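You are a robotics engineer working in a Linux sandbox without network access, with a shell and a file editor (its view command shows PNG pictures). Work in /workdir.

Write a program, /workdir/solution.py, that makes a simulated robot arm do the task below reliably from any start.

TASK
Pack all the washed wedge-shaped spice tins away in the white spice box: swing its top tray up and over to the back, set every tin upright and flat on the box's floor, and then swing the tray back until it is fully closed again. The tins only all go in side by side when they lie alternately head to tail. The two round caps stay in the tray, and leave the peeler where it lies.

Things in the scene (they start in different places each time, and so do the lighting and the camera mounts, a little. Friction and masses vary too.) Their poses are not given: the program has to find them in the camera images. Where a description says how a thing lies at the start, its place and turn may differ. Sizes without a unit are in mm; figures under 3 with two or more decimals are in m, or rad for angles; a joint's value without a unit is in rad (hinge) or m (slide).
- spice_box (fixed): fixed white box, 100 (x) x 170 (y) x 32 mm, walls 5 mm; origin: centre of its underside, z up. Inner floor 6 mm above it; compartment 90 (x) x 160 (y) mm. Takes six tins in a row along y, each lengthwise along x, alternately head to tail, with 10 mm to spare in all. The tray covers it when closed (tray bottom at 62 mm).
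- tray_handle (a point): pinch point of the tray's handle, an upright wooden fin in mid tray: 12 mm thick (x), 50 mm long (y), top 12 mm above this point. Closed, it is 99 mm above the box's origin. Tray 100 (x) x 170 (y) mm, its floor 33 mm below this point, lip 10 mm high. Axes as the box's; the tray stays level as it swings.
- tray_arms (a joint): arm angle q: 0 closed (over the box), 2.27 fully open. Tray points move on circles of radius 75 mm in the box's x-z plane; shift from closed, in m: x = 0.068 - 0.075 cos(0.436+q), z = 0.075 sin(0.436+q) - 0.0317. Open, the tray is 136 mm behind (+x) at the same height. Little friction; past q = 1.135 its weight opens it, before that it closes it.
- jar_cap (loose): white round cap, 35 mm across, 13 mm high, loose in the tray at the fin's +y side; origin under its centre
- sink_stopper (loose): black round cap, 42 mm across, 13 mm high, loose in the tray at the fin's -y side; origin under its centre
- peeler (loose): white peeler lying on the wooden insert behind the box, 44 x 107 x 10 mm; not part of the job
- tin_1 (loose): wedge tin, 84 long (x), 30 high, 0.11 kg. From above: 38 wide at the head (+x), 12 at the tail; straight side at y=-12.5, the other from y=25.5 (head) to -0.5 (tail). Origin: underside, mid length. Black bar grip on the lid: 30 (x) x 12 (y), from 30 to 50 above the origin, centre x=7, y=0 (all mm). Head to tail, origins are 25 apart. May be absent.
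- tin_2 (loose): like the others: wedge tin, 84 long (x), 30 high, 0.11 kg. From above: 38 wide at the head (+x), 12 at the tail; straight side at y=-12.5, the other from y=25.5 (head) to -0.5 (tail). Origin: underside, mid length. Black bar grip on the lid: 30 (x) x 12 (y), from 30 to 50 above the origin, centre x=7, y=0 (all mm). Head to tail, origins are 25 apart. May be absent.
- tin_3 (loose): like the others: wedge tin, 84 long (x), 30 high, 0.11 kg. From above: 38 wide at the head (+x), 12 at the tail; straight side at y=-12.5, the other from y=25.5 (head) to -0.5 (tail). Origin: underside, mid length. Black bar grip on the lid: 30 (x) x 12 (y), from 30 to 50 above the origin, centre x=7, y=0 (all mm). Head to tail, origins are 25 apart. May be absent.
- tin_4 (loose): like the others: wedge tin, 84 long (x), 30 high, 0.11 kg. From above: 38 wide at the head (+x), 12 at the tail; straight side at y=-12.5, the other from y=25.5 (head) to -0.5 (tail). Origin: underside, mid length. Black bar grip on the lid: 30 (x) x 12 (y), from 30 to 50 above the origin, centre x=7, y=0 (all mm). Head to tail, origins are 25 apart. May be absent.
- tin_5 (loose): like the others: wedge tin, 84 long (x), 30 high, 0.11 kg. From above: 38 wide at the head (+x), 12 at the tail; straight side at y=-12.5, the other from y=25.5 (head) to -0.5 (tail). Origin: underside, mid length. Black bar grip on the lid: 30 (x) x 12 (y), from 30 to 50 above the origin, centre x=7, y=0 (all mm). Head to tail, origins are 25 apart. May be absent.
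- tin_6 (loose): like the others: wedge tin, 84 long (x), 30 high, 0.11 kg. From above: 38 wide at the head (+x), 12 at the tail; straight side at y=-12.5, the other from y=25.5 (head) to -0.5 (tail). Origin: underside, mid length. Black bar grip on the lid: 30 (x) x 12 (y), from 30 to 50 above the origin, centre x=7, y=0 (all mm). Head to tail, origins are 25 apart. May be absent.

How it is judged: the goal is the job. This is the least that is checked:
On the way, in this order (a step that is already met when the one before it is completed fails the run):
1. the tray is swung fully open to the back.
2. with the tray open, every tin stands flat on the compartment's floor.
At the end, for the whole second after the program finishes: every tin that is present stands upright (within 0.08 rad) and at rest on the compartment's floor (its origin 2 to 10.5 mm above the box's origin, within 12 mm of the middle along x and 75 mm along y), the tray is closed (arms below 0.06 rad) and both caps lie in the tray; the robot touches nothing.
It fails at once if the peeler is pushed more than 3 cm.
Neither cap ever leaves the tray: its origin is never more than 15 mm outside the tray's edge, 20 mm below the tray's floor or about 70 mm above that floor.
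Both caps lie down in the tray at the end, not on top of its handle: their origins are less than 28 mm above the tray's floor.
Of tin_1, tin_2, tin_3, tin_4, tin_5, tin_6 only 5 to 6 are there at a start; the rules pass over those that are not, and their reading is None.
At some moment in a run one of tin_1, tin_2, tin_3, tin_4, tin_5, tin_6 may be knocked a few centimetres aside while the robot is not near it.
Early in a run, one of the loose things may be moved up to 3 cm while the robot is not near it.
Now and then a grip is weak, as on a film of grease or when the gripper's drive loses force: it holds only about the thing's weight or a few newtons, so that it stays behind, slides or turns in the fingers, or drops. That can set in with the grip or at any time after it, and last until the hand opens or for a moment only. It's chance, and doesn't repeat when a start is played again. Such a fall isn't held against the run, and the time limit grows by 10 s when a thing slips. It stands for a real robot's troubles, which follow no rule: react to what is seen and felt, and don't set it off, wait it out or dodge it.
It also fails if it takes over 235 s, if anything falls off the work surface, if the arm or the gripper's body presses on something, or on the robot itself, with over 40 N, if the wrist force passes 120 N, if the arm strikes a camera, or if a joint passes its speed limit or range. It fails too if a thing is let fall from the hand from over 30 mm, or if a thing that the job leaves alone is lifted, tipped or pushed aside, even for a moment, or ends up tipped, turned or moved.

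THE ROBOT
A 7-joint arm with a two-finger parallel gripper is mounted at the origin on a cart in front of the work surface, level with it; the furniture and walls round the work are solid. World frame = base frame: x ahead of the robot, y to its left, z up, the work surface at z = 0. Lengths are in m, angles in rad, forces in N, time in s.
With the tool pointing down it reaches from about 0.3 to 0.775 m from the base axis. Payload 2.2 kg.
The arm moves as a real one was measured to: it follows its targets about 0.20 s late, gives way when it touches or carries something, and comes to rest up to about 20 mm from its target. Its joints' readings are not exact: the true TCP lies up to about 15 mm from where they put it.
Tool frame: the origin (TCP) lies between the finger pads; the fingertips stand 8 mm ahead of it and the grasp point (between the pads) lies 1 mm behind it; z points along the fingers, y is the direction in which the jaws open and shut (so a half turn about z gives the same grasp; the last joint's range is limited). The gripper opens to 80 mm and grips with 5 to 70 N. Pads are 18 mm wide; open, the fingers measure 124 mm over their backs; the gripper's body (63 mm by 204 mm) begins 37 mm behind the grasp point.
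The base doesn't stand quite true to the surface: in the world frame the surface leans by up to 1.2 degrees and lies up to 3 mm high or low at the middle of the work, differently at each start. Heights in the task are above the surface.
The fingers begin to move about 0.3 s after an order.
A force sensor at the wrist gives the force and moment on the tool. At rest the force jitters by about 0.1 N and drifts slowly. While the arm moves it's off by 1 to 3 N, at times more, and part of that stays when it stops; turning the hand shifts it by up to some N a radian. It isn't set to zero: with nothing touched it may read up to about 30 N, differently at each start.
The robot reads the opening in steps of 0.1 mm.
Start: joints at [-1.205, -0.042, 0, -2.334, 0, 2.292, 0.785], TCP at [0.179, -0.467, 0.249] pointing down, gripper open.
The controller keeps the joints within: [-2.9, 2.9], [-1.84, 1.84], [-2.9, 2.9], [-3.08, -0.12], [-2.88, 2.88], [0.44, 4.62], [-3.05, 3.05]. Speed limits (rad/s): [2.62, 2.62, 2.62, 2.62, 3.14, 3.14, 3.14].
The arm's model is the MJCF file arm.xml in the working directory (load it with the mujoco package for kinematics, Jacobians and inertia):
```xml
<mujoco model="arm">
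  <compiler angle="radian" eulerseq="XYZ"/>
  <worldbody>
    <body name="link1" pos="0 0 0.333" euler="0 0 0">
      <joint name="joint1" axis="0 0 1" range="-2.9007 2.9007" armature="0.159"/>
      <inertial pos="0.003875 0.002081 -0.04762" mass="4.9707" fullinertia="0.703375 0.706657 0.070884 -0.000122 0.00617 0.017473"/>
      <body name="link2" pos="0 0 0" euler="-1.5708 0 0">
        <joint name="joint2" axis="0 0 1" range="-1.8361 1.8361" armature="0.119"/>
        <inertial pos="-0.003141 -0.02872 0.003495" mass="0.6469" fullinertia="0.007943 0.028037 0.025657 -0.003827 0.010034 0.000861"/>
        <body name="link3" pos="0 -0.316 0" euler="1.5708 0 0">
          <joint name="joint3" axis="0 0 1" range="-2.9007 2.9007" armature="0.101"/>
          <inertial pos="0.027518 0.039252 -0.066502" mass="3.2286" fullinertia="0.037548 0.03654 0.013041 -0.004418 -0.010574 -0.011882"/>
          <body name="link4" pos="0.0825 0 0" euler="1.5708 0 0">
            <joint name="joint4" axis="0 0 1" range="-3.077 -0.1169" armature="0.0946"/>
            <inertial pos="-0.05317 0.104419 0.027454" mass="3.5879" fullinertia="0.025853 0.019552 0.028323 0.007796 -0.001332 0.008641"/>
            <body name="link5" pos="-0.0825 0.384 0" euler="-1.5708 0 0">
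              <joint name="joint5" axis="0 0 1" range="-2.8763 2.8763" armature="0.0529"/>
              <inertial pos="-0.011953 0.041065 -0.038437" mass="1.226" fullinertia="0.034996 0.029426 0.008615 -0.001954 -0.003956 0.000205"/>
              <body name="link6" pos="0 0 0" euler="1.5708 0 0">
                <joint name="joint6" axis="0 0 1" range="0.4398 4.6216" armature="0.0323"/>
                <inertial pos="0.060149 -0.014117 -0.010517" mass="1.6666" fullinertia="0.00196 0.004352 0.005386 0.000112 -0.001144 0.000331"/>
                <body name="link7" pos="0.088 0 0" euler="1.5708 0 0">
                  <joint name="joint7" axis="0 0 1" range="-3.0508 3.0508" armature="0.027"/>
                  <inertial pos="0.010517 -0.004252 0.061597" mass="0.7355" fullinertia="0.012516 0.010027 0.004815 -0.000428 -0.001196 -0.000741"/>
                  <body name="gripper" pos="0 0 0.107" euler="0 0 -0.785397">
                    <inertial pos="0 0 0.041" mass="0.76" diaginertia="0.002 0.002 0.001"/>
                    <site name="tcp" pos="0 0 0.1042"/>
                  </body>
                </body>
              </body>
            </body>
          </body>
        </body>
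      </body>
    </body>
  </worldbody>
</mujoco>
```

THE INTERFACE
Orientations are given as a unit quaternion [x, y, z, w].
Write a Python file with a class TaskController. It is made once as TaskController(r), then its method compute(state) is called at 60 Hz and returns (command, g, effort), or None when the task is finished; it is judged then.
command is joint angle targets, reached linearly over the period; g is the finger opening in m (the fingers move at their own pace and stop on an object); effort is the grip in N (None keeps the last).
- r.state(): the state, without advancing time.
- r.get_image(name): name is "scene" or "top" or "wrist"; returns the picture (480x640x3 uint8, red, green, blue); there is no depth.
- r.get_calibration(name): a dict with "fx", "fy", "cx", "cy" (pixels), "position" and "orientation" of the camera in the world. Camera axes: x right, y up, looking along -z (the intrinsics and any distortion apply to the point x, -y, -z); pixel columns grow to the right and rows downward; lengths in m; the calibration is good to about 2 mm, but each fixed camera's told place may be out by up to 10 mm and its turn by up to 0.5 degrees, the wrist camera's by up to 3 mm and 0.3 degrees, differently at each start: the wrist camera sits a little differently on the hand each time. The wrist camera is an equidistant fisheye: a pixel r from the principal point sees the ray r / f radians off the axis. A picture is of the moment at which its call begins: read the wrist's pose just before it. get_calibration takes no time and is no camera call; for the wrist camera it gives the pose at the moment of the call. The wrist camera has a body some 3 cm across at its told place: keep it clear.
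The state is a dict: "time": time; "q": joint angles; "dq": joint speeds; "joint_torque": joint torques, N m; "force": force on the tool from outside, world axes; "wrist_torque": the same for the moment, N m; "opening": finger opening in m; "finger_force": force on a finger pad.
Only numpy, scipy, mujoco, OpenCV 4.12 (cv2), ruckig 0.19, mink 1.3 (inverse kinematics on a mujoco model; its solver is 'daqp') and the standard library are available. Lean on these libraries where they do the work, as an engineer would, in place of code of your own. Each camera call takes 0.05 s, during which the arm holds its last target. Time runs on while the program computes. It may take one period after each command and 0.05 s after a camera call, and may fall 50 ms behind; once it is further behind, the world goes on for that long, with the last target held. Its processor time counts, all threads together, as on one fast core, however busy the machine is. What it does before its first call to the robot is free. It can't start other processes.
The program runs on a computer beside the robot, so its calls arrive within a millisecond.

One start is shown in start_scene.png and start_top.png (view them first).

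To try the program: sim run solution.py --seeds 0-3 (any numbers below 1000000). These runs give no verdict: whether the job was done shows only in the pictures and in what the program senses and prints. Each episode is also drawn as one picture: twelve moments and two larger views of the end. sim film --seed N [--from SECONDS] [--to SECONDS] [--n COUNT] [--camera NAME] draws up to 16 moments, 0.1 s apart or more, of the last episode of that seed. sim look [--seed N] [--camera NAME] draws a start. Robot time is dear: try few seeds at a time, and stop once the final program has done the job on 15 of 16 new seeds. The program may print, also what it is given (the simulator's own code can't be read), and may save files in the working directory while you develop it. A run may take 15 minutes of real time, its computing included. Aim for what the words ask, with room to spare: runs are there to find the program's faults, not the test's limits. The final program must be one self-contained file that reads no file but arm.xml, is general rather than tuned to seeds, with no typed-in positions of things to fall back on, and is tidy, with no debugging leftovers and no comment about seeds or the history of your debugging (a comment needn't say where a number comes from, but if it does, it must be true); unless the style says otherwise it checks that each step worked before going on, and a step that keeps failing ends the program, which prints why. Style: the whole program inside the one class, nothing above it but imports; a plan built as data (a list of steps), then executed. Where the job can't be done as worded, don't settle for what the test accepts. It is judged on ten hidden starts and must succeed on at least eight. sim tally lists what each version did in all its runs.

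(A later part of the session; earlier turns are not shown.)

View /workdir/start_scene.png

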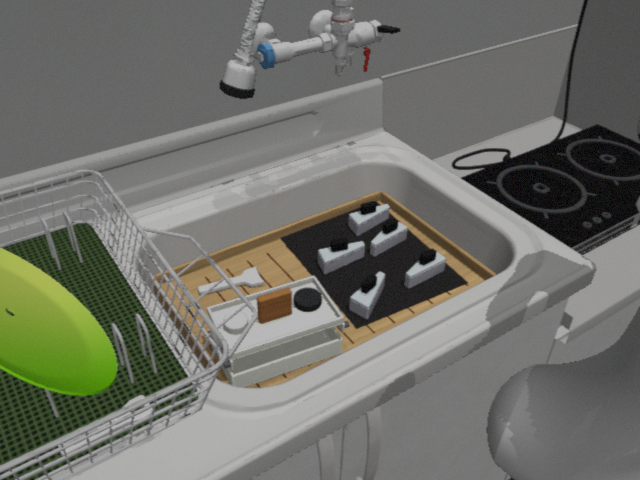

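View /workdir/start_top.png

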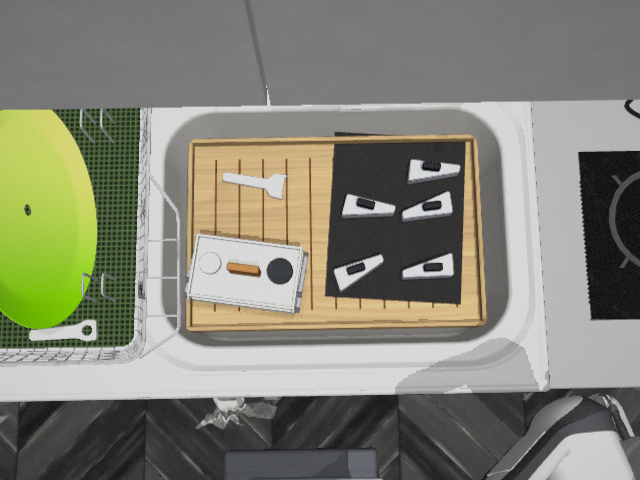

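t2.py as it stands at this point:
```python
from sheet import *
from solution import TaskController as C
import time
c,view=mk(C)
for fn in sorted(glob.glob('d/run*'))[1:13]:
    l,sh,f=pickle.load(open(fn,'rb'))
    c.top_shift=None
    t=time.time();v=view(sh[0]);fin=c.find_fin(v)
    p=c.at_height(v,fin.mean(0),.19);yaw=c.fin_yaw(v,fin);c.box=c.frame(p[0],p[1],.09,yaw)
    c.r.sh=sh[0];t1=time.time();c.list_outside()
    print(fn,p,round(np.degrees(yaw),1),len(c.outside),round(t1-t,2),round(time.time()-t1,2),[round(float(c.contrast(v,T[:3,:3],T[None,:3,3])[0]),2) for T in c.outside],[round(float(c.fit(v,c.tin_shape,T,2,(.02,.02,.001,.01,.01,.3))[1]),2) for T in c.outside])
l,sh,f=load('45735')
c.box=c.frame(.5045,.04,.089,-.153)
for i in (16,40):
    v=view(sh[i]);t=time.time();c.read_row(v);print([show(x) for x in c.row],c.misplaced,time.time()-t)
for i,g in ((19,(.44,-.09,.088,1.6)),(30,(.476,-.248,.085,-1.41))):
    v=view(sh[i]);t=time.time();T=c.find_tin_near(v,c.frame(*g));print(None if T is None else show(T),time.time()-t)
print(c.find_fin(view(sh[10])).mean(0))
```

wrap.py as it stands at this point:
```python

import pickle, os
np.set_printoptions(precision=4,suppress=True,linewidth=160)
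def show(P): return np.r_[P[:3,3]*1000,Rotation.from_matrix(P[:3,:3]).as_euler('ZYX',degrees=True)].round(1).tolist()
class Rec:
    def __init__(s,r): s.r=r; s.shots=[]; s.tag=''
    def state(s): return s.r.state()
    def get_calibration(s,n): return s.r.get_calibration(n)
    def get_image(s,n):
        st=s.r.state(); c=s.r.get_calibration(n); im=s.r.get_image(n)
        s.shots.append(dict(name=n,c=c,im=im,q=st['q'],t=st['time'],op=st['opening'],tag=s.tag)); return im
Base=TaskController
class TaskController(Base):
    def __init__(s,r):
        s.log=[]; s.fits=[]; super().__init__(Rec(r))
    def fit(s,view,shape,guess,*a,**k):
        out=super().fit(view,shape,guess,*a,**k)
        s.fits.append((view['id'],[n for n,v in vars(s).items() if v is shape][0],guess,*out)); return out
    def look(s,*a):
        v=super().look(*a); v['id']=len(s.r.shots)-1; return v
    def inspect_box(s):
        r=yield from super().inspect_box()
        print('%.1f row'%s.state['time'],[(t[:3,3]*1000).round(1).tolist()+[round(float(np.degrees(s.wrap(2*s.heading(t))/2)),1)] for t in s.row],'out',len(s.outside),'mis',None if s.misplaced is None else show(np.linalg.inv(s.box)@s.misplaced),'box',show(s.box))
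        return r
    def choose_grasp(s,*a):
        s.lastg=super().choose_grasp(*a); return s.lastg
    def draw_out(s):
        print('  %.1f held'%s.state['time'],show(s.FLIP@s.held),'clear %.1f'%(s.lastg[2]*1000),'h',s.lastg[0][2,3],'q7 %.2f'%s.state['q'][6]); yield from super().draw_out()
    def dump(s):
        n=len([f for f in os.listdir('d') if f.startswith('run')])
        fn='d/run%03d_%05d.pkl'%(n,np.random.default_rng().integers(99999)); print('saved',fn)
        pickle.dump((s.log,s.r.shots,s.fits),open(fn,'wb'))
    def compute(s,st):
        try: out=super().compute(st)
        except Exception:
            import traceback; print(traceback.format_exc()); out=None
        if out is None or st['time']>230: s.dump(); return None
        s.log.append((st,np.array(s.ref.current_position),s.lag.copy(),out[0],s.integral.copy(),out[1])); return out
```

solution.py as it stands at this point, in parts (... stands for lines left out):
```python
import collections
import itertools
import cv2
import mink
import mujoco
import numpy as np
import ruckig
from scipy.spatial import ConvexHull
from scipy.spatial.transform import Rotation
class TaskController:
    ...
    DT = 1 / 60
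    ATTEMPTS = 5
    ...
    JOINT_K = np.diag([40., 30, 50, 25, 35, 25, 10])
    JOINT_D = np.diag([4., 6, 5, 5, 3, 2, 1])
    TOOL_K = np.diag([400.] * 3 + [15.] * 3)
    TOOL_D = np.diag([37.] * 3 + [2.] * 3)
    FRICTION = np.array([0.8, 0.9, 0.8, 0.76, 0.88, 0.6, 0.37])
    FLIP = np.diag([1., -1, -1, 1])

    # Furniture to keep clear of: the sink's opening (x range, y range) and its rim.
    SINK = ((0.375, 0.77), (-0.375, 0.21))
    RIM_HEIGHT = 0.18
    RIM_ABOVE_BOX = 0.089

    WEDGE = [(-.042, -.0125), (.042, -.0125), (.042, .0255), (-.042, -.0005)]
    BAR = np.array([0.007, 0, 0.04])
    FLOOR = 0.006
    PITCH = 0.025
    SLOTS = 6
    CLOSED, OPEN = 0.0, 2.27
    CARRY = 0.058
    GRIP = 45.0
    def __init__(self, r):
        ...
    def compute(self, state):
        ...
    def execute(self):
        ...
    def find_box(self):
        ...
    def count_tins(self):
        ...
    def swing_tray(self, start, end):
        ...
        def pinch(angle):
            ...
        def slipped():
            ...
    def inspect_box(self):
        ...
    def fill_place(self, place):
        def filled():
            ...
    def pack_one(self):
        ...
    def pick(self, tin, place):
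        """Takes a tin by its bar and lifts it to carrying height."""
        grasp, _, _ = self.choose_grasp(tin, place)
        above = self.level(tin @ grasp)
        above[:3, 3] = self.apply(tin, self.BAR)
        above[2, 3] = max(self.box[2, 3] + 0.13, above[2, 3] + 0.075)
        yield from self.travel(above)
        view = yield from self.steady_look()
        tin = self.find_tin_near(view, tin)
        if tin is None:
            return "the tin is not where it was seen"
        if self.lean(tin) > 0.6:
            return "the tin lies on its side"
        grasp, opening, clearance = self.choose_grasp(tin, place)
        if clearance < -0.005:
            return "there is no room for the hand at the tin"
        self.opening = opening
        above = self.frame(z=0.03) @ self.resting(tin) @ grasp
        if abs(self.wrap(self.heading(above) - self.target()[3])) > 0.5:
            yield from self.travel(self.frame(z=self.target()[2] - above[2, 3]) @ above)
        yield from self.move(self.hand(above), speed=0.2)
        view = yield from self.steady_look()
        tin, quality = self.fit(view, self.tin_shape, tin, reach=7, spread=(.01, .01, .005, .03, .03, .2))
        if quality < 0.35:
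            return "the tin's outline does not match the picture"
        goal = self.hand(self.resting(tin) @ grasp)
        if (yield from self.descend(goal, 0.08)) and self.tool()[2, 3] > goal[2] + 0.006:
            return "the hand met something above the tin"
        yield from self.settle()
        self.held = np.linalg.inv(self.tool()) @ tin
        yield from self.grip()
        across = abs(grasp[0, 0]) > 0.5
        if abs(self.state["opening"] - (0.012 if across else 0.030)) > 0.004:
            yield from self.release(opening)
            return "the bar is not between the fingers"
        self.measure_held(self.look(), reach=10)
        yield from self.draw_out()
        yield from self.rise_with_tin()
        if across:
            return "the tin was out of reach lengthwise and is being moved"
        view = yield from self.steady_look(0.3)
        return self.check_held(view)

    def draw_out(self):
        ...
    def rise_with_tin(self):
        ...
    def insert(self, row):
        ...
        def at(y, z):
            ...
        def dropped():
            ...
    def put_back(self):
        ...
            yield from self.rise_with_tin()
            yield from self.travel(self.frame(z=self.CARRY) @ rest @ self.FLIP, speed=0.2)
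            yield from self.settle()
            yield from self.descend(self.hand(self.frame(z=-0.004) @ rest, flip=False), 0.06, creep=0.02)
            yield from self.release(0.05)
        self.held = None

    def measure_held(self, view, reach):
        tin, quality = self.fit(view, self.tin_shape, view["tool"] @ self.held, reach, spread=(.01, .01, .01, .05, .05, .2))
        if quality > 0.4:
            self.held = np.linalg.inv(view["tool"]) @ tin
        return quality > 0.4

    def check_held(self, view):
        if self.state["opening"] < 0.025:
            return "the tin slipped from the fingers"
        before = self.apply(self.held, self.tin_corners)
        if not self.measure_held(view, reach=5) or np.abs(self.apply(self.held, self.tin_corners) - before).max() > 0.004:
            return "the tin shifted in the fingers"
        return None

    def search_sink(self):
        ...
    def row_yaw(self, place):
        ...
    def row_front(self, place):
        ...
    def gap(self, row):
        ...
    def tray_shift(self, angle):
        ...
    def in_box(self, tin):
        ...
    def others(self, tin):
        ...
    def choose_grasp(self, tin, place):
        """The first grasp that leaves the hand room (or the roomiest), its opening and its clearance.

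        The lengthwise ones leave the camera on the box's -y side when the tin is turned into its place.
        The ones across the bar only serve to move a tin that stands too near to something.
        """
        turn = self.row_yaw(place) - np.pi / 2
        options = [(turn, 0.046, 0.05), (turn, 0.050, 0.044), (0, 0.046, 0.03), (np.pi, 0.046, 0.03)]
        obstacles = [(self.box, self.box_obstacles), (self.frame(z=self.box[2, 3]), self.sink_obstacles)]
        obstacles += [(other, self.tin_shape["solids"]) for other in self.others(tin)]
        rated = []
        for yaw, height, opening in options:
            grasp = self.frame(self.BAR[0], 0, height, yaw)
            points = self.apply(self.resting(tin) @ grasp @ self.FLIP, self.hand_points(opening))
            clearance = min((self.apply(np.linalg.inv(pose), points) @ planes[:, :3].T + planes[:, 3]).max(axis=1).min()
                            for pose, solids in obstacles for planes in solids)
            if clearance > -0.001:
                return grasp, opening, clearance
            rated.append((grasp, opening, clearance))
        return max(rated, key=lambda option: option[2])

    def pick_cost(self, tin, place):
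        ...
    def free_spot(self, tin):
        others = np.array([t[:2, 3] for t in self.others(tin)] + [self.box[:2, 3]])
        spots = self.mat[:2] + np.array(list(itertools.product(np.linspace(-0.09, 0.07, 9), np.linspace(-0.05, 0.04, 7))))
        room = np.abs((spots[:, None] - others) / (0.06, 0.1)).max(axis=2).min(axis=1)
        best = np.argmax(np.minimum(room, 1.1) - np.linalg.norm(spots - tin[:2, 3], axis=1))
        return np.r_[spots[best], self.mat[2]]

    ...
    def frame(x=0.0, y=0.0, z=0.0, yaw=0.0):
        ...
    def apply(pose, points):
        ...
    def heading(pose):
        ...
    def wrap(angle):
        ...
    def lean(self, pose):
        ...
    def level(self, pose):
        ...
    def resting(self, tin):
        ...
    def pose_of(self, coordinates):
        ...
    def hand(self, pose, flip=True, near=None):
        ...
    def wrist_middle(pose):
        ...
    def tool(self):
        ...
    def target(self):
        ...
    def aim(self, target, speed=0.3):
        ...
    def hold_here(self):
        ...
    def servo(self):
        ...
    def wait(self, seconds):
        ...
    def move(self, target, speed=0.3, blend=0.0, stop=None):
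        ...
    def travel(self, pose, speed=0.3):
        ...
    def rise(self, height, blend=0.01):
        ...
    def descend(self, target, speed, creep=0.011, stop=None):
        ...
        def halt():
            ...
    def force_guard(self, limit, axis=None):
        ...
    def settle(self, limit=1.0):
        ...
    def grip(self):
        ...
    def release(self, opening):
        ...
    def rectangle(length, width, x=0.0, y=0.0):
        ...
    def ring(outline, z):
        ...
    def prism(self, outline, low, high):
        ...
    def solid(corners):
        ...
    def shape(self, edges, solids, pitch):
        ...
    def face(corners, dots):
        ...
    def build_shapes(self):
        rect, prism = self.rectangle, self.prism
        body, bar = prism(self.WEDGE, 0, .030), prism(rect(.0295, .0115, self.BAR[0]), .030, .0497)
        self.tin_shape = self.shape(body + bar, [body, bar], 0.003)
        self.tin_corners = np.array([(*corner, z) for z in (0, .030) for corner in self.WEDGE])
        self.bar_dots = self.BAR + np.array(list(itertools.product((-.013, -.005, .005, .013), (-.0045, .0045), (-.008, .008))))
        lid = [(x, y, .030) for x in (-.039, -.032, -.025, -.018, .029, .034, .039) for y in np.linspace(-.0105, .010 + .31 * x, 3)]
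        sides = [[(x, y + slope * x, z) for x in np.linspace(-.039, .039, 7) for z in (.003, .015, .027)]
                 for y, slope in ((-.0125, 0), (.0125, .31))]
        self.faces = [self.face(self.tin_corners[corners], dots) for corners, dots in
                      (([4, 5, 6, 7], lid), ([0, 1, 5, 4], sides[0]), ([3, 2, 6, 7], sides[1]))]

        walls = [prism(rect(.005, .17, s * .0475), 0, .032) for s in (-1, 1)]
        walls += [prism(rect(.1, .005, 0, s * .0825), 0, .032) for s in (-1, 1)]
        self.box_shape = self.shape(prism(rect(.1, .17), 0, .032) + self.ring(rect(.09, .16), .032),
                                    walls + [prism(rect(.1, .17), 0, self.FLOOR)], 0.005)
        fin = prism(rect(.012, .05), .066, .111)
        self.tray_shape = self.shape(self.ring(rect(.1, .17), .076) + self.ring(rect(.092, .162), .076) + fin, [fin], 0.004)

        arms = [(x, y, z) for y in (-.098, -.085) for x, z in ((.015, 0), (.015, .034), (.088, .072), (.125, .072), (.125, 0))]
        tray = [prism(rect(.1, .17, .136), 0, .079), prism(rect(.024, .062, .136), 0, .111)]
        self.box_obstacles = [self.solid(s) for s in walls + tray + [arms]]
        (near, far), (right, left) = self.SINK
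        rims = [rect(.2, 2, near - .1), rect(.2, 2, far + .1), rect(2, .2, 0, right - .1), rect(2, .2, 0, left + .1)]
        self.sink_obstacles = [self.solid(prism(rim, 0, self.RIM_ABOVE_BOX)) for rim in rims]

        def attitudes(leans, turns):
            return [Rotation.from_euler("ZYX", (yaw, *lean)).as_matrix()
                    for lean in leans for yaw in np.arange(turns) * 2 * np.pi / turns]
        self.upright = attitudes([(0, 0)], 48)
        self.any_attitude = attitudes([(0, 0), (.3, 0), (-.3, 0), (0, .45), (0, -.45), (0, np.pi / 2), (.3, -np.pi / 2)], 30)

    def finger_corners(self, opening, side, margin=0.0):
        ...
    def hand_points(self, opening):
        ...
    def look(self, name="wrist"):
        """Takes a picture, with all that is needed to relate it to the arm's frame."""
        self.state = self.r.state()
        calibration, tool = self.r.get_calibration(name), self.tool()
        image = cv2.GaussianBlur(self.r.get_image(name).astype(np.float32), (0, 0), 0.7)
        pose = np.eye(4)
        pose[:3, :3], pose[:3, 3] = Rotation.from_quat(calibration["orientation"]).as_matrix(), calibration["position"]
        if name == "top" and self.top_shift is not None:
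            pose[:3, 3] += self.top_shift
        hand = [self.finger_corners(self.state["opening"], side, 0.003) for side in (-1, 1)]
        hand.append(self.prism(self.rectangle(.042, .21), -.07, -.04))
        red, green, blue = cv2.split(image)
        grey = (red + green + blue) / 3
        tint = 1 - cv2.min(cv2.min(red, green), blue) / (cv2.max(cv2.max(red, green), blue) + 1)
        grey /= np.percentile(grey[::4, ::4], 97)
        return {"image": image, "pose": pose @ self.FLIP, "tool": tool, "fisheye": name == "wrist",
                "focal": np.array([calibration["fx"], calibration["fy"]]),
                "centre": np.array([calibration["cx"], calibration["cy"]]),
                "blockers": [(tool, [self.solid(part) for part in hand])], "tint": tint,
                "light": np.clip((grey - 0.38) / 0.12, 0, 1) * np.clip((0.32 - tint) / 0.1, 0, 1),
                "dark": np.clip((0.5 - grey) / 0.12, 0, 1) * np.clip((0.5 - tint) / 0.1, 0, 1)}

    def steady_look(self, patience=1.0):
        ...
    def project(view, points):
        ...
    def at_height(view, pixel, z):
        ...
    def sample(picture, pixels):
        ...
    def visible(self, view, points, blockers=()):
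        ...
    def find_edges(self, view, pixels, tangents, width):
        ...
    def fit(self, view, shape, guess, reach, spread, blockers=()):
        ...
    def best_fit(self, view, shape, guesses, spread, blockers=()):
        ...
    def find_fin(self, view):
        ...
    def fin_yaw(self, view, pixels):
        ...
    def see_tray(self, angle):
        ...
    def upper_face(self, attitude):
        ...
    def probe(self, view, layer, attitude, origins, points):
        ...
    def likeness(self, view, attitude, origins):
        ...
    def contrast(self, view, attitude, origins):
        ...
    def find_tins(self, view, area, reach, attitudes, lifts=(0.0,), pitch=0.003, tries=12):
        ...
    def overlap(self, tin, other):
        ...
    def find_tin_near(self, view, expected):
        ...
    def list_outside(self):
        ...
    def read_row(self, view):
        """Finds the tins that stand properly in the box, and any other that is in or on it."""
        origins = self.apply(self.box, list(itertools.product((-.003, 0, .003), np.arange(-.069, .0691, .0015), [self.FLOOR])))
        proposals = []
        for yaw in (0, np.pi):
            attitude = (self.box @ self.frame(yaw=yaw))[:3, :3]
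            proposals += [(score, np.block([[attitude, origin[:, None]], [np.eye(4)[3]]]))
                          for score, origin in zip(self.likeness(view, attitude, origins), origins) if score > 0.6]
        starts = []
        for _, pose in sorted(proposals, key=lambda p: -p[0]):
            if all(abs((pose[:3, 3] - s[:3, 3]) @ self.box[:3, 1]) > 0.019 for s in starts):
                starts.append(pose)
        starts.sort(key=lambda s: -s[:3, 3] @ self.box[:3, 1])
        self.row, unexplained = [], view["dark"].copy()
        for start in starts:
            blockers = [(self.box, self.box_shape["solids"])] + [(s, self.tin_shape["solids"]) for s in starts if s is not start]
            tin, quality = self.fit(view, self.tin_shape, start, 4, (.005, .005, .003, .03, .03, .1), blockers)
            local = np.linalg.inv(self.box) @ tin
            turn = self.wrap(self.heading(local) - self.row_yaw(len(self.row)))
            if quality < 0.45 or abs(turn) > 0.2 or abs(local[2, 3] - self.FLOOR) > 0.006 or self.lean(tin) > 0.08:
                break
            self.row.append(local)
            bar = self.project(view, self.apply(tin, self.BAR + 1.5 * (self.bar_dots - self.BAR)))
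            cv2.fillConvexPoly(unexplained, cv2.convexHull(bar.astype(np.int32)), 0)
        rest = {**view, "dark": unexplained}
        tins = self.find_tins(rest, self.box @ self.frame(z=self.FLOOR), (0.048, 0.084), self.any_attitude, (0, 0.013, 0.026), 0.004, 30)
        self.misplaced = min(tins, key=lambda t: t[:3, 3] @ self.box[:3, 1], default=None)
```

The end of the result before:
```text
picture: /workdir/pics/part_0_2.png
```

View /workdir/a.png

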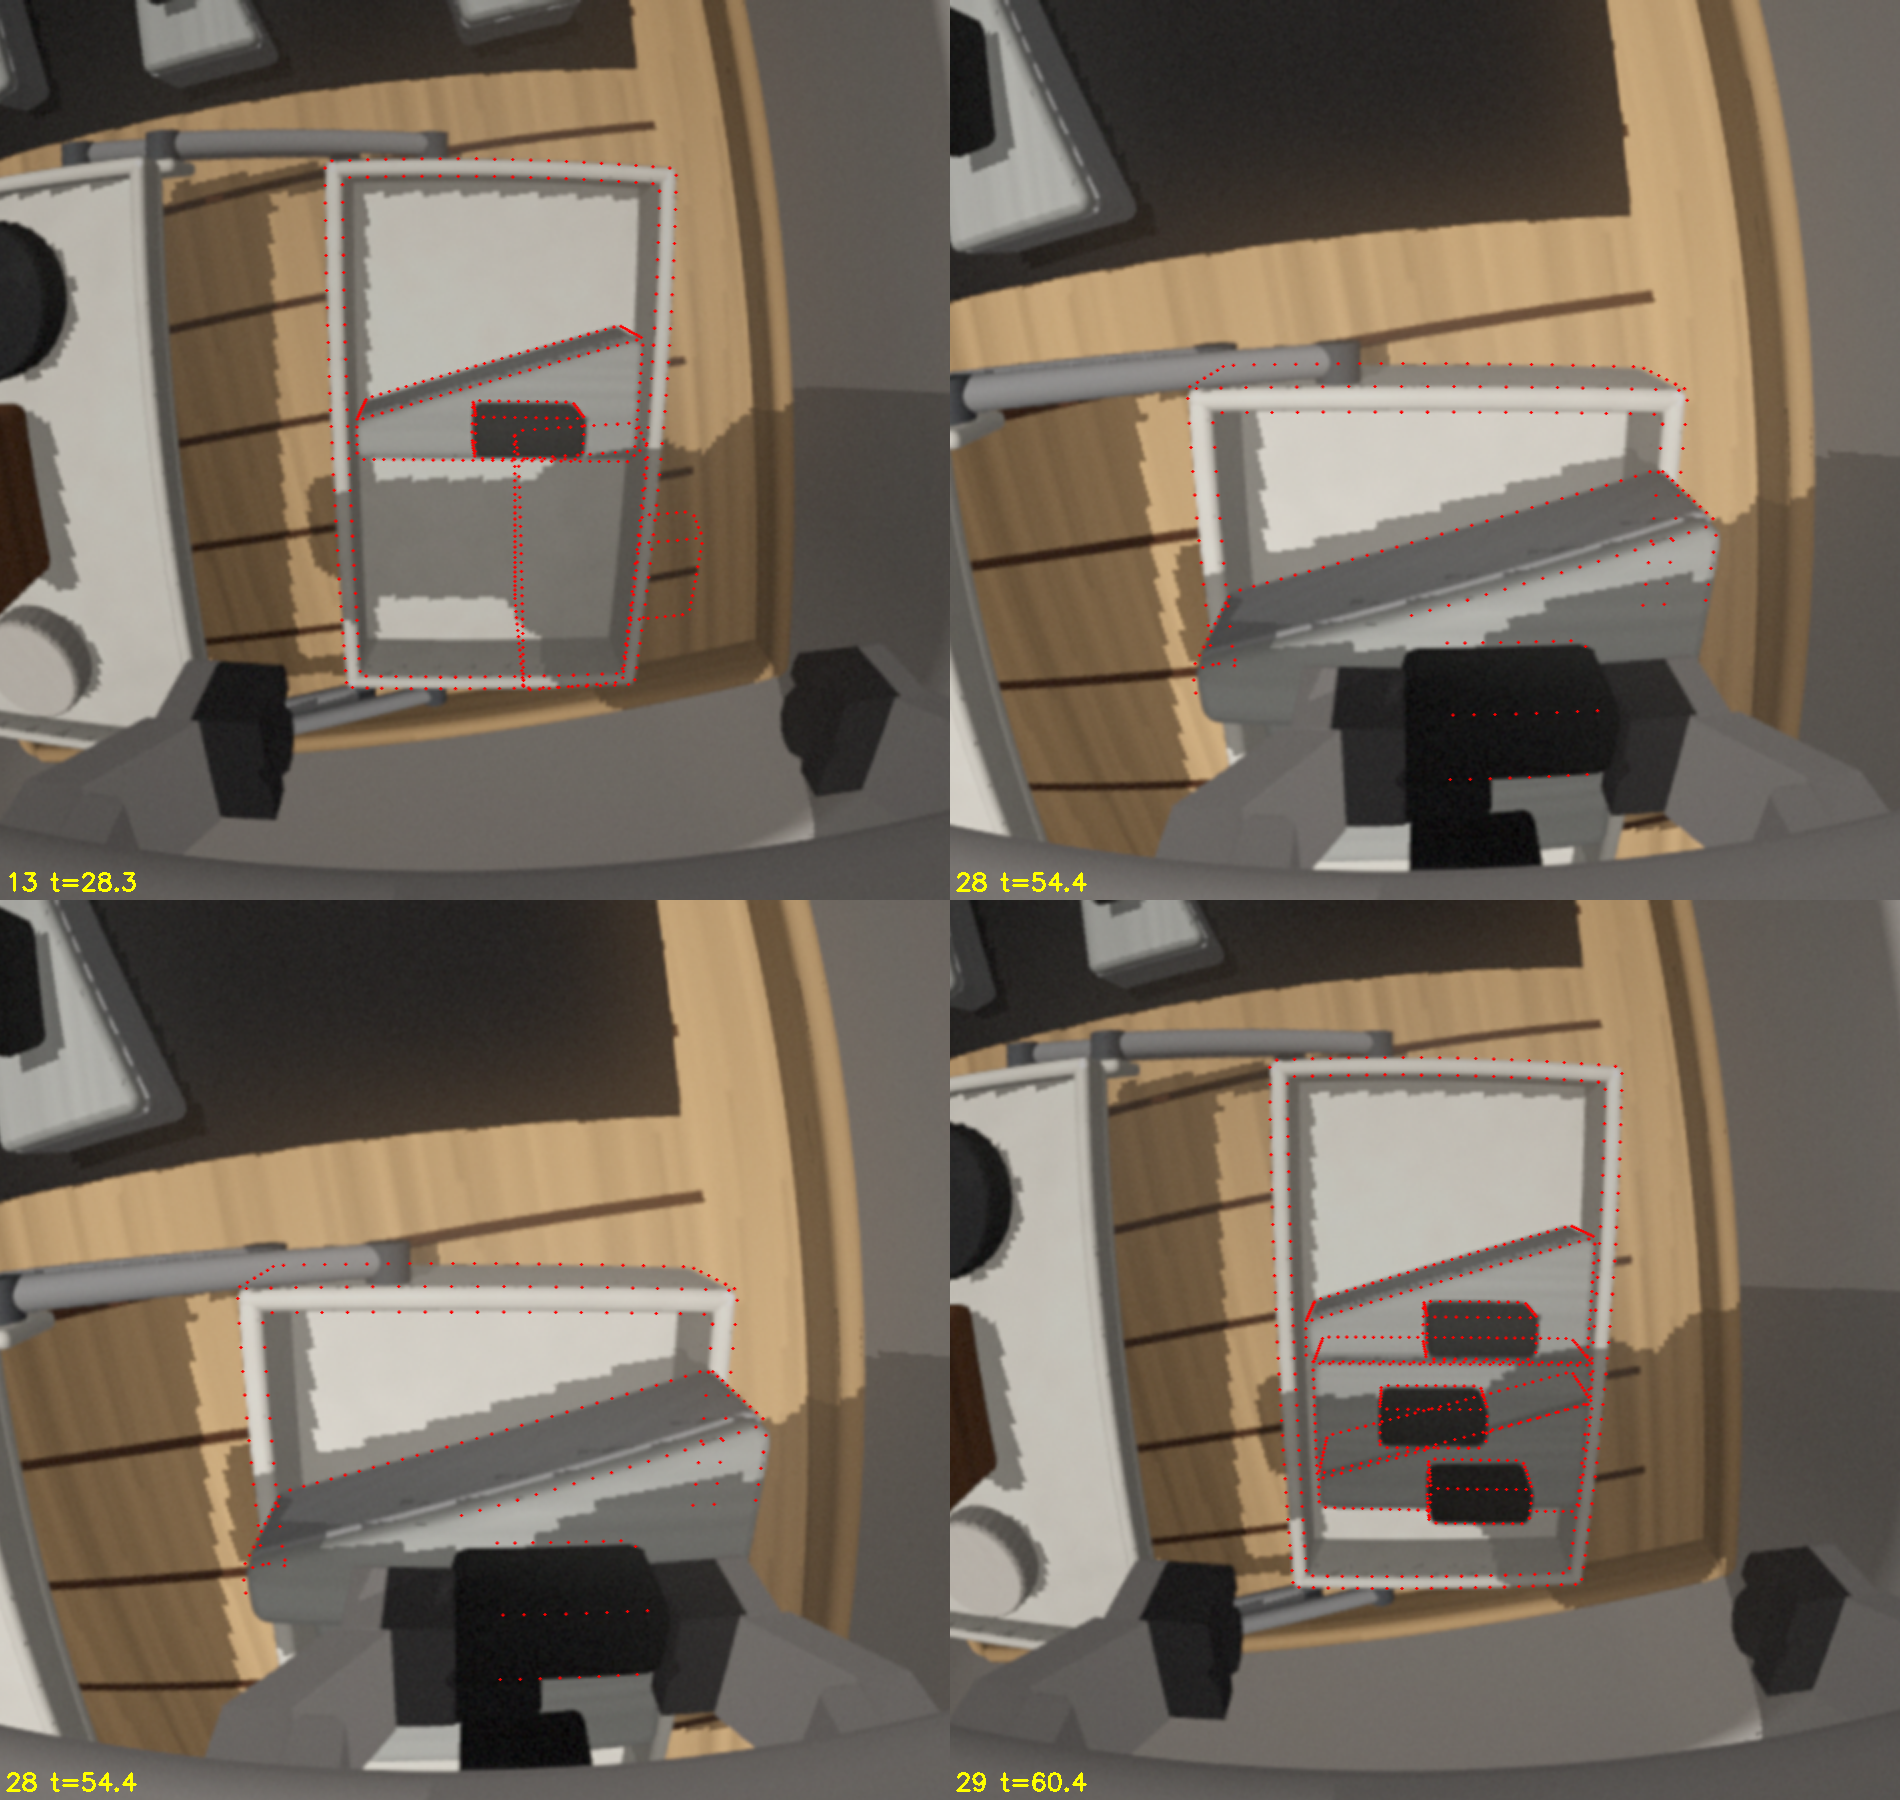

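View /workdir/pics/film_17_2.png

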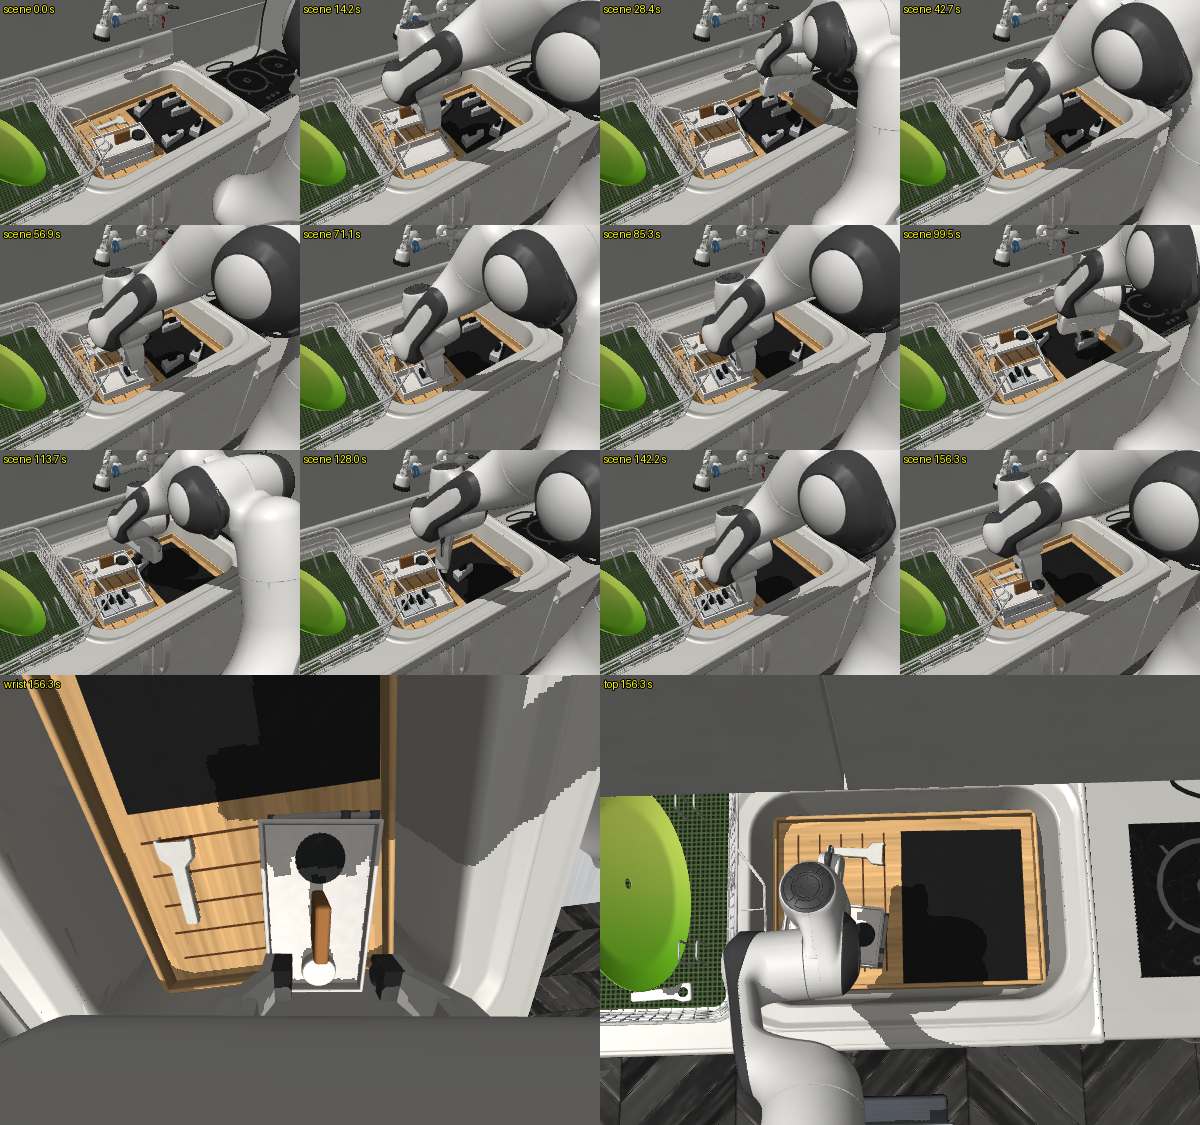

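```bash
cd /workdir; sim film --seed 2 --from 18.6 --to 22.4 --n 12 --camera wrist
```

View /workdir/pics/part_1_2.png

```text
picture: /workdir/pics/part_1_2.png
```

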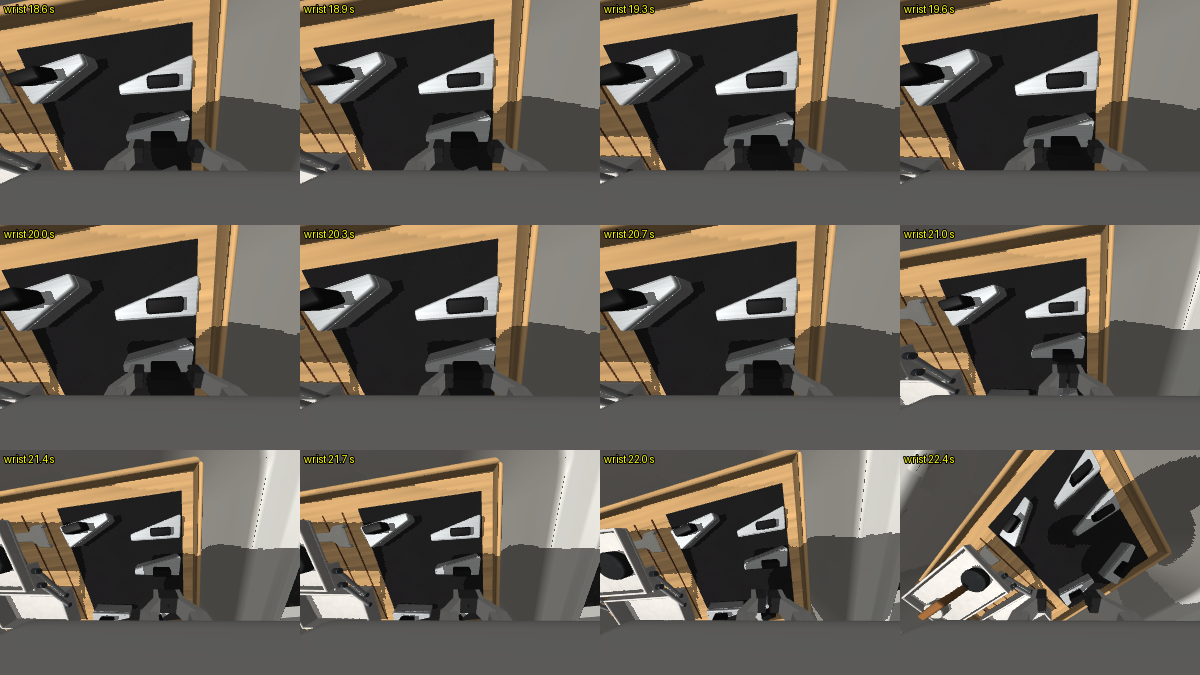

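```bash
cd /workdir; cat > ed.py <<'E'
class Ed:
    def __init__(s,fn='solution.py'): s.fn=fn; s.s=open(fn).read()
    def rep(s,a,b): assert s.s.count(a)==1,(s.s.count(a),a); s.s=s.s.replace(a,b)
    def span(s,a,b,t): i=s.s.index(a); j=s.s.index(b,i); s.s=s.s[:i]+t+s.s[j:]
    def save(s): open(s.fn,'w').write(s.s)
E
python - <<'E'
from ed import *
e=Ed()
e.rep('''        body, bar = prism(self.WEDGE, 0, .030), prism(''','''        rounded = [(x - np.copysign(.0005, x), y - np.copysign(.0004, y + .005)) for x, y in self.WEDGE]
        body, bar = prism(rounded, .0004, .030), prism(''')
e.rep("RIM_ABOVE_BOX = 0.089","RIM_ABOVE_MAT = 0.088")
e.rep("self.RIM_ABOVE_BOX","self.RIM_ABOVE_MAT")
e.rep('''        obstacles = [(self.box, self.box_obstacles), (self.frame(z=self.box[2, 3]), self.sink_obstacles)]
''','''        floor = self.box[:3, 3] if self.in_box(tin) else self.apply(tin, self.tin_corners[:4]).mean(axis=0)
        sink = self.level(self.frame(*floor)) @ self.frame(-floor[0], -floor[1])
        obstacles = [(self.box, self.box_obstacles), (sink, self.sink_obstacles)]
''')
e.rep("(turn, 0.050, 0.044)","(turn, 0.0505, 0.044)")
e.rep('''        best = np.argmax(np.minimum(room, 1.1) - np.linalg.norm(spots - tin[:2, 3], axis=1))
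''','''        best = np.argmax(np.minimum(room, 1.1) - np.linalg.norm(spots - self.mat[:2] + (0.04, 0), axis=1))
''')
e.rep("abs(local[2, 3] - self.FLOOR) > 0.006 or self.lean(tin) > 0.08","abs(local[2, 3] - self.FLOOR) > 0.008 or self.lean(tin) > 0.08")
e.rep("(.005, .005, .003, .03, .03, .1)","(.005, .005, .001, .02, .02, .1)")
e.rep("        self.measure_held(self.look(), reach=10)\n","""        self.held[1, 3] -= self.apply(self.held, self.BAR)[1]
        self.measure_held(self.look(), reach=6, spread=(.003, .003, .0007, .007, .007, .1))
""")
e.rep('''    def measure_held(self, view, reach):
        tin, quality = self.fit(view, self.tin_shape, view["tool"] @ self.held, reach, spread=(.01, .01, .01, .05, .05, .2))''','''    def measure_held(self, view, reach, spread):
        tin, quality = self.fit(view, self.tin_shape, view["tool"] @ self.held, reach, spread)''')
e.rep('''        if not self.measure_held(view, reach=5) or np.abs(self.apply(self.held, self.tin_corners) - before).max() > 0.004:''','''        seen = self.measure_held(view, reach=4, spread=(.005, .005, .002, .02, .02, .1))
        if not seen or np.abs(self.apply(self.held, self.tin_corners) - before).max() > 0.004:''')
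e.rep("np.clip((grey - 0.38) / 0.12, 0, 1)","np.clip((grey - 0.32) / 0.12, 0, 1)")
e.save()
e=Ed('wrap.py')
e.rep("        pickle.dump((s.log,","        for x in s.r.shots: x['im']=cv2.imencode('.jpg',x['im'],[cv2.IMWRITE_JPEG_QUALITY,97,cv2.IMWRITE_JPEG_SAMPLING_FACTOR,cv2.IMWRITE_JPEG_SAMPLING_FACTOR_444])[1].ravel()\n        pickle.dump((s.log,")
e.save()
E
python t2.py | cut -c1-150; cat solution.py wrap.py > w.py; sim run w.py --seeds 3-6 | cut -c1-260
```

```text
d/run001_96800.pkl [0.4714 0.0338 0.19  ] 3.8 6 0.01 0.33 [0.82, 0.87, 0.82, 0.89, 0.87, 0.89] [0.99, 1.0, 1.0, 0.8, 0.82, 0.83]
d/run002_11675.pkl [0.4987 0.0458 0.19  ] -9.7 5 0.01 0.31 [0.82, 0.87, 0.88, 0.89, 0.89] [1.0, 0.98, 0.94, 0.89, 0.83]
d/run003_71544.pkl [0.4925 0.0473 0.19  ] -7.7 5 0.01 0.32 [0.88, 0.9, 0.86, 0.9, 0.89] [0.99, 0.85, 0.81, 0.76, 0.69]
d/run004_72083.pkl [0.4859 0.048  0.19  ] -10.7 6 0.01 0.33 [0.9, 0.86, 0.88, 0.89, 0.9, 0.9] [1.0, 0.98, 0.92, 0.79, 0.86, 0.72]
d/run005_87430.pkl [0.4795 0.0246 0.19  ] -3.5 5 0.01 0.31 [0.85, 0.85, 0.82, 0.87, 0.87] [0.99, 1.0, 0.77, 0.83, 0.72]
d/run006_12675.pkl [0.4796 0.0546 0.19  ] 4.0 5 0.01 0.27 [0.84, 0.81, 0.88, 0.9, 0.9] [1.0, 0.97, 0.86, 0.73, 0.76]
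d/run007_92533.pkl [0.4948 0.0405 0.19  ] -8.1 5 0.01 0.35 [0.87, 0.88, 0.89, 0.9, 0.89] [0.99, 0.98, 0.89, 0.81, 0.76]
d/run008_53979.pkl [0.4898 0.0526 0.19  ] -0.1 5 0.01 0.34 [0.86, 0.87, 0.88, 0.84, 0.88] [0.99, 0.96, 0.93, 0.93, 0.69]
d/run009_64551.pkl [0.4814 0.0397 0.19  ] -8.5 5 0.01 0.37 [0.87, 0.84, 0.81, 0.88, 0.88] [0.93, 0.98, 0.99, 0.87, 0.76]
d/run010_55295.pkl [0.4856 0.0476 0.19  ] -11.1 5 0.01 0.35 [0.86, 0.82, 0.89, 0.87, 0.89] [0.99, 1.0, 0.97, 0.89, 0.84]
d/run011_56356.pkl [0.4704 0.0647 0.19  ] -2.2 6 0.01 0.34 [0.85, 0.87, 0.88, 0.89, 0.9, 0.89] [1.0, 1.0, 0.84, 0.84, 0.81, 0.71]
d/run012_72176.pkl [0.5205 0.0485 0.19  ] 7.8 6 0.01 0.33 [0.87, 0.87, 0.88, 0.89, 0.86, 0.88] [0.95, 0.85, 0.85, 0.88, 0.74, 0.77]
[] None 0.08564400672912598
[array([  2.6, -24.2,   5.7, 179.8,   0.4,   0.3])] None 0.07555723190307617
[441.9 -82.1  87.5  92.2   0.3   1.2] 0.04840230941772461
[ 478.2 -242.6   88.3  -79.9   -1.    -1.1] 0.059062957763671875
[345.1669 250.8607]
seed 3: ran (126.0 s, 7.92 s of it while the program computed)
  peaks (forces smoothed over 0.04 s; joint_speed as a share of its limit): {'wrist_N': 7.44, 'joint_speed': 0.58}
  printed:
    14.4 row [] out 6 mis None box [480.4, 33.9, 86.2, 5.7, -1.1, -1.1]
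      19.9 held [-1.2, 7.0, -46.4, -90.2, 0.2, -0.9] clear 25.0 h 0.046 q7 0.73
    27.8 row [[0.6, -9.9, 5.8, 0.1]] out 5 mis None box [480.5, 33.9, 86.2, 5.7, -1.2, -1.0]
    33.3 row [[0.6, -9.8, 5.8, -0.1]] out 5 mis None box [480.5, 33.8, 86.3, 5.6, -1.2, -1.0]
    33.3 s, fill place 2: the tin is not where it was seen
      39.1 held [-0.4, -7.4, -46.1, 90.0, -0.2, 0.8] clear 32.5 h 0.046 q7 0.28
    49.4 row [[-0.7, 16.0, 5.9, -0.4], [-0.8, -8.9, 6.0, -0.2]] out 4 mis None box [480.5, 33.9, 86.2, 5.6, -1.3, -0.9]
      54.9 held [-1.0, 6.8, -46.2, -90.2, -0.1, -0.3] clear 1.2 h 0.046 q7 0.77
    65.2 row [[-2.1, 40.2, 6.0, 0.1], [-1.9, 15.3, 6.1, 1.3], [-1.8, -9.5, 6.0, -0.3]] out 3 mis None box [480.6, 34.0, 86.0, 5.6, -1.3, -0.9]
      70.8 held [-1.1, -8.0, -46.0, 90.0, 0.5, 1.1] clear 6.4 h 0.046 q7 0.58
    82.1 row [[-2.9, 65.9, 5.9, 0.9], [-2.9, 40.6, 5.9, 1.2], [-2.8, 15.3, 5.9, -1.0], [-0.7, -9.4, 6.0, -0.2]] out 2 mis None box [480.6, 33.9, 85.9, 5.6, -1.3, -0.8]
      87.9 held [-0.6, 6.6, -46.3, -90.1, -0.3, -0.5] clear 16.3 h 0.046 q7 0.30
    99.1 row [[-2.9, 65.9, 5.9, 0.7], [-2.9, 40.6, 5.9, 1.0], [-2.9, 15.7, 5.9, -0.4], [-0.7, -9.0, 6.0, 0.4], [-0.8, -34.5, 6.0, -0.5]] out 1 mis None box [480.6, 34.0, 85.8, 5.6, -1.4, -0.8]
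      104.7 held [-1.1, -8.2, -46.1, 89.9, 0.7, 1.0] clear 20.8 h 0.046 q7 0.77
    114.1 row [[-2.8, 65.7, 5.9, 0.9], [-2.9, 40.6, 5.9, 1.1], [-2.8, 15.5, 5.9, -0.7], [-0.7, -9.0, 6.0, 0.6], [-0.8, -34.5, 6.0, -0.5], [0.7, -66.2, 6.0, 0.2]] out 0 mis None box [480.6, 34.0, 85.7, 5.6, -1.4, -0.8]
    Done: 6 tins packed and the tray closed
    saved d/run016_64427.pkl
seed 4: ran (155.66 s, 9.04 s of it while the program computed)
  peaks (forces smoothed over 0.04 s; joint_speed as a share of its limit): {'wrist_N': 7.3, 'joint_speed': 0.58}
  printed:
    14.7 row [] out 6 mis None box [499.3, 36.5, 89.6, -7.4, -0.1, -1.8]
      20.5 held [-1.6, 7.1, -46.3, -90.0, -0.1, -1.5] clear 22.7 h 0.046 q7 0.53
    28.7 row [[0.1, -10.3, 5.5, -0.2]] out 5 mis None box [499.5, 36.6, 89.6, -7.4, -0.1, -1.7]
      34.8 held [-0.3, -7.2, -46.0, 90.1, -0.4, 0.5] clear 26.0 h 0.046 q7 0.30
    45.3 row [[-3.2, 15.7, 6.0, 0.0], [0.1, -9.1, 5.8, -0.4]] out 4 mis None box [499.5, 36.6, 89.5, -7.4, -0.2, -1.7]
      51.1 held [-1.2, 6.6, -50.9, -90.1, -0.4, -1.3] clear 2.1 h 0.0505 q7 0.50
    62.4 row [] out 3 mis [-1.5, -8.8, 2.9, 179.9, -0.3, -0.2] box [499.6, 36.6, 89.4, -7.4, -0.2, -1.6]
    62.4 s, fill place 3: the tin is not in its place in the row
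      67.2 held [-2.1, 6.4, -46.4, -89.9, -0.6, -1.4] clear 8.4 h 0.046 q7 2.60
    74.0 row [] out 3 mis [-0.7, -9.0, 2.6, 179.6, -0.7, -0.2] box [499.5, 36.6, 89.4, -7.5, -0.2, -1.6]
    74.0 s, fill place 3: the tin is not in its place in the row
      78.8 held [-2.0, 6.3, -46.4, -89.8, -0.7, -1.3] clear 8.5 h 0.046 q7 2.60
    85.8 row [] out 3 mis [-4.0, -11.5, 8.5, -179.1, -5.9, 0.8] box [499.6, 36.7, 89.4, -7.5, -0.2, -1.5]
    85.8 s, fill place 3: the tin is not in its place in the row
      90.5 held [-1.7, 2.9, -47.0, -89.2, -5.4, -0.4] clear 10.8 h 0.046 q7 2.56
    97.4 row [[-3.2, 40.4, 5.8, 0.1], [-0.3, 16.5, 5.9, 1.0], [-2.6, -13.7, 5.8, -0.7]] out 3 mis None box [499.6, 37.2, 88.5, -7.4, -0.2, -1.5]
      103.1 held [-0.7, -7.5, -50.6, 90.2, 0.1, 0.8] clear 3.3 h 0.0505 q7 0.67
    113.2 row [[-3.0, 66.0, 5.9, 0.0], [-0.6, 39.8, 5.9, -0.3], [-3.3, 16.0, 6.0, -0.2], [-0.2, -9.2, 5.9, -0.4]] out 2 mis None box [499.7, 36.8, 89.0, -7.5, -0.2, -1.5]
      119.0 held [-1.7, 6.6, -46.4, -90.0, -0.6, -1.6] clear 5.9 h 0.046 q7 0.55
    129.3 row [[-2.9, 66.2, 5.9, 0.0], [-0.6, 41.9, 5.9, -0.6], [-3.2, 16.5, 6.1, -0.1], [-0.1, -8.6, 6.0, -0.1], [-0.4, -34.8, 5.8, -0.3]] out 1 mis None box [499.6, 36.6, 89.1, -7.5, -0.2, -1.5]
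      135.2 held [-0.5, -7.4, -46.1, 90.3, 0.0, 1.2] clear 26.0 h 0.046 q7 0.13
    144.0 row [[-3.0, 66.1, 5.9, 0.0], [-0.7, 41.8, 5.9, -0.6], [-3.0, 16.6, 6.0, 0.1], [-0.2, -8.9, 5.9, 0.0], [-0.5, -34.8, 5.8, -0.4], [0.6, -65.6, 5.9, -0.5]] out 0 mis None box [499.6, 36.7, 89.0, -7.5, -0.3, -1.4]
    Done: 6 tins packed and the tray closed
    saved d/run017_82806.pkl
seed 5: ran (78.08 s, 6.73 s of it while the program computed)
  peaks (forces smoothed over 0.04 s; joint_speed as a share of its limit): {'wrist_N': 6.79, 'joint_speed': 0.49}
  printed:
    14.8 row [] out 5 mis None box [499.1, 39.4, 87.9, -4.9, -0.2, -0.2]
      20.8 held [-0.8, 6.1, -46.3, -90.3, -0.3, -0.8] clear 10.5 h 0.046 q7 0.29
    29.1 row [] out 4 mis [0.4, -9.6, 3.9, 179.5, 0.9, -0.0] box [499.2, 39.6, 88.0, -4.9, -0.2, -0.1]
    29.1 s, fill place 1: the tin is not in its place in the row
      33.8 held [-2.1, 6.3, -46.2, -90.0, 0.2, -1.2] clear 8.5 h 0.046 q7 2.52
    40.8 row [] out 5 mis [1.1, -8.7, 4.1, 179.6, 0.8, -0.2] box [499.2, 39.6, 88.0, -4.9, -0.2, -0.1]
    40.8 s, fill place 1: the tin is not in its place in the row
      45.5 held [-2.1, 6.3, -46.3, -90.0, 0.1, -1.2] clear 8.5 h 0.046 q7 2.51
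    52.6 row [] out 5 mis [0.3, -8.5, 2.6, 179.7, 0.3, 0.1] box [499.2, 39.5, 88.0, -4.9, -0.3, -0.0]
    52.6 s, fill place 1: the tin is not in its place in the row
      57.3 held [-2.1, 6.3, -46.3, -90.0, -0.0, -1.0] clear 8.2 h 0.046 q7 2.52
    64.5 row [] out 4 mis [-3.7, -10.9, 7.7, -179.7, -4.9, 1.5] box [499.2, 39.5, 88.1, -4.9, -0.3, -0.0]
    64.5 s, fill place 1: the tin is not in its place in the row
      69.1 held [-2.2, 5.2, -46.8, -89.1, -4.4, -0.1] clear 11.6 h 0.046 q7 2.49
    76.1 row [] out 5 mis [-2.2, -13.3, 1.5, 179.5, -0.2, 0.5] box [499.1, 39.5, 87.7, -4.9, -0.3, 0.0]
    76.1 s, fill place 1: the tin is not in its place in the row
    Stopped: could not fill place 1 in 5 attempts: the tin is not in its place in the row
    saved d/run014_14615.pkl
seed 6: ran (105.04 s, 4.47 s of it while the program computed)
  peaks (forces smoothed over 0.04 s; joint_speed as a share of its limit): {'wrist_N': 6.49, 'joint_speed': 0.57}
  printed:
    14.1 row [] out 5 mis None box [483.2, 18.4, 94.4, -1.7, 0.6, -1.4]
      19.9 held [-1.1, 6.3, -46.3, -90.2, 0.3, -1.2] clear 4.1 h 0.046 q7 0.25
    28.1 row [[0.6, -10.0, 5.5, 0.1]] out 4 mis None box [483.3, 18.5, 94.4, -1.7, 0.6, -1.3]
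      33.8 held [-0.8, -8.1, -46.1, 89.9, -0.4, 0.8] clear 27.2 h 0.046 q7 0.62
    44.5 row [[-0.8, 16.6, 5.7, -0.3], [0.2, -9.2, 5.9, -0.5]] out 3 mis None box [483.3, 18.6, 94.3, -1.7, 0.5, -1.3]
      50.0 held [-1.8, 6.0, -46.3, -90.2, -0.3, -1.2] clear 19.9 h 0.046 q7 0.89
    61.1 row [[-2.9, 41.1, 5.9, 0.3], [-2.5, 16.5, 6.2, 0.9], [-1.9, -9.9, 6.1, 0.1]] out 2 mis None box [483.3, 18.6, 94.4, -1.7, 0.5, -1.2]
      67.1 held [-0.3, -8.5, -46.1, 90.1, 0.1, 0.8] clear 11.2 h 0.046 q7 0.27
    77.5 row [[-3.7, 67.0, 6.1, 0.3], [-3.7, 42.2, 6.0, -0.1], [-3.3, 16.9, 6.2, 0.5], [-0.0, -9.3, 6.0, -0.3]] out 1 mis None box [483.5, 18.4, 93.3, -1.9, 0.5, -1.2]
      82.9 held [-1.4, 5.8, -46.3, -90.2, -0.6, -0.7] clear 0.3 h 0.046 q7 0.89
    93.7 row [[-3.6, 66.4, 6.1, 0.3], [-3.3, 40.8, 5.8, 1.7], [-3.3, 16.3, 6.1, 0.3], [0.1, -8.6, 6.0, -0.0], [-0.7, -34.8, 5.6, -0.8]] out 0 mis None box [483.5, 18.6, 93.8, -1.9, 0.5, -1.2]
    Done: 5 tins packed and the tray closed
    saved d/run015_91679.pkl
seed 3 drawn, picture: /workdir/pics/film_21_3.png
seed 4 drawn, picture: /workdir/pics/film_21_4.png
seed 5 drawn, picture: /workdir/pics/film_21_5.png
seed 6 drawn, picture: /workdir/pics/film_21_6.png
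4 run
```

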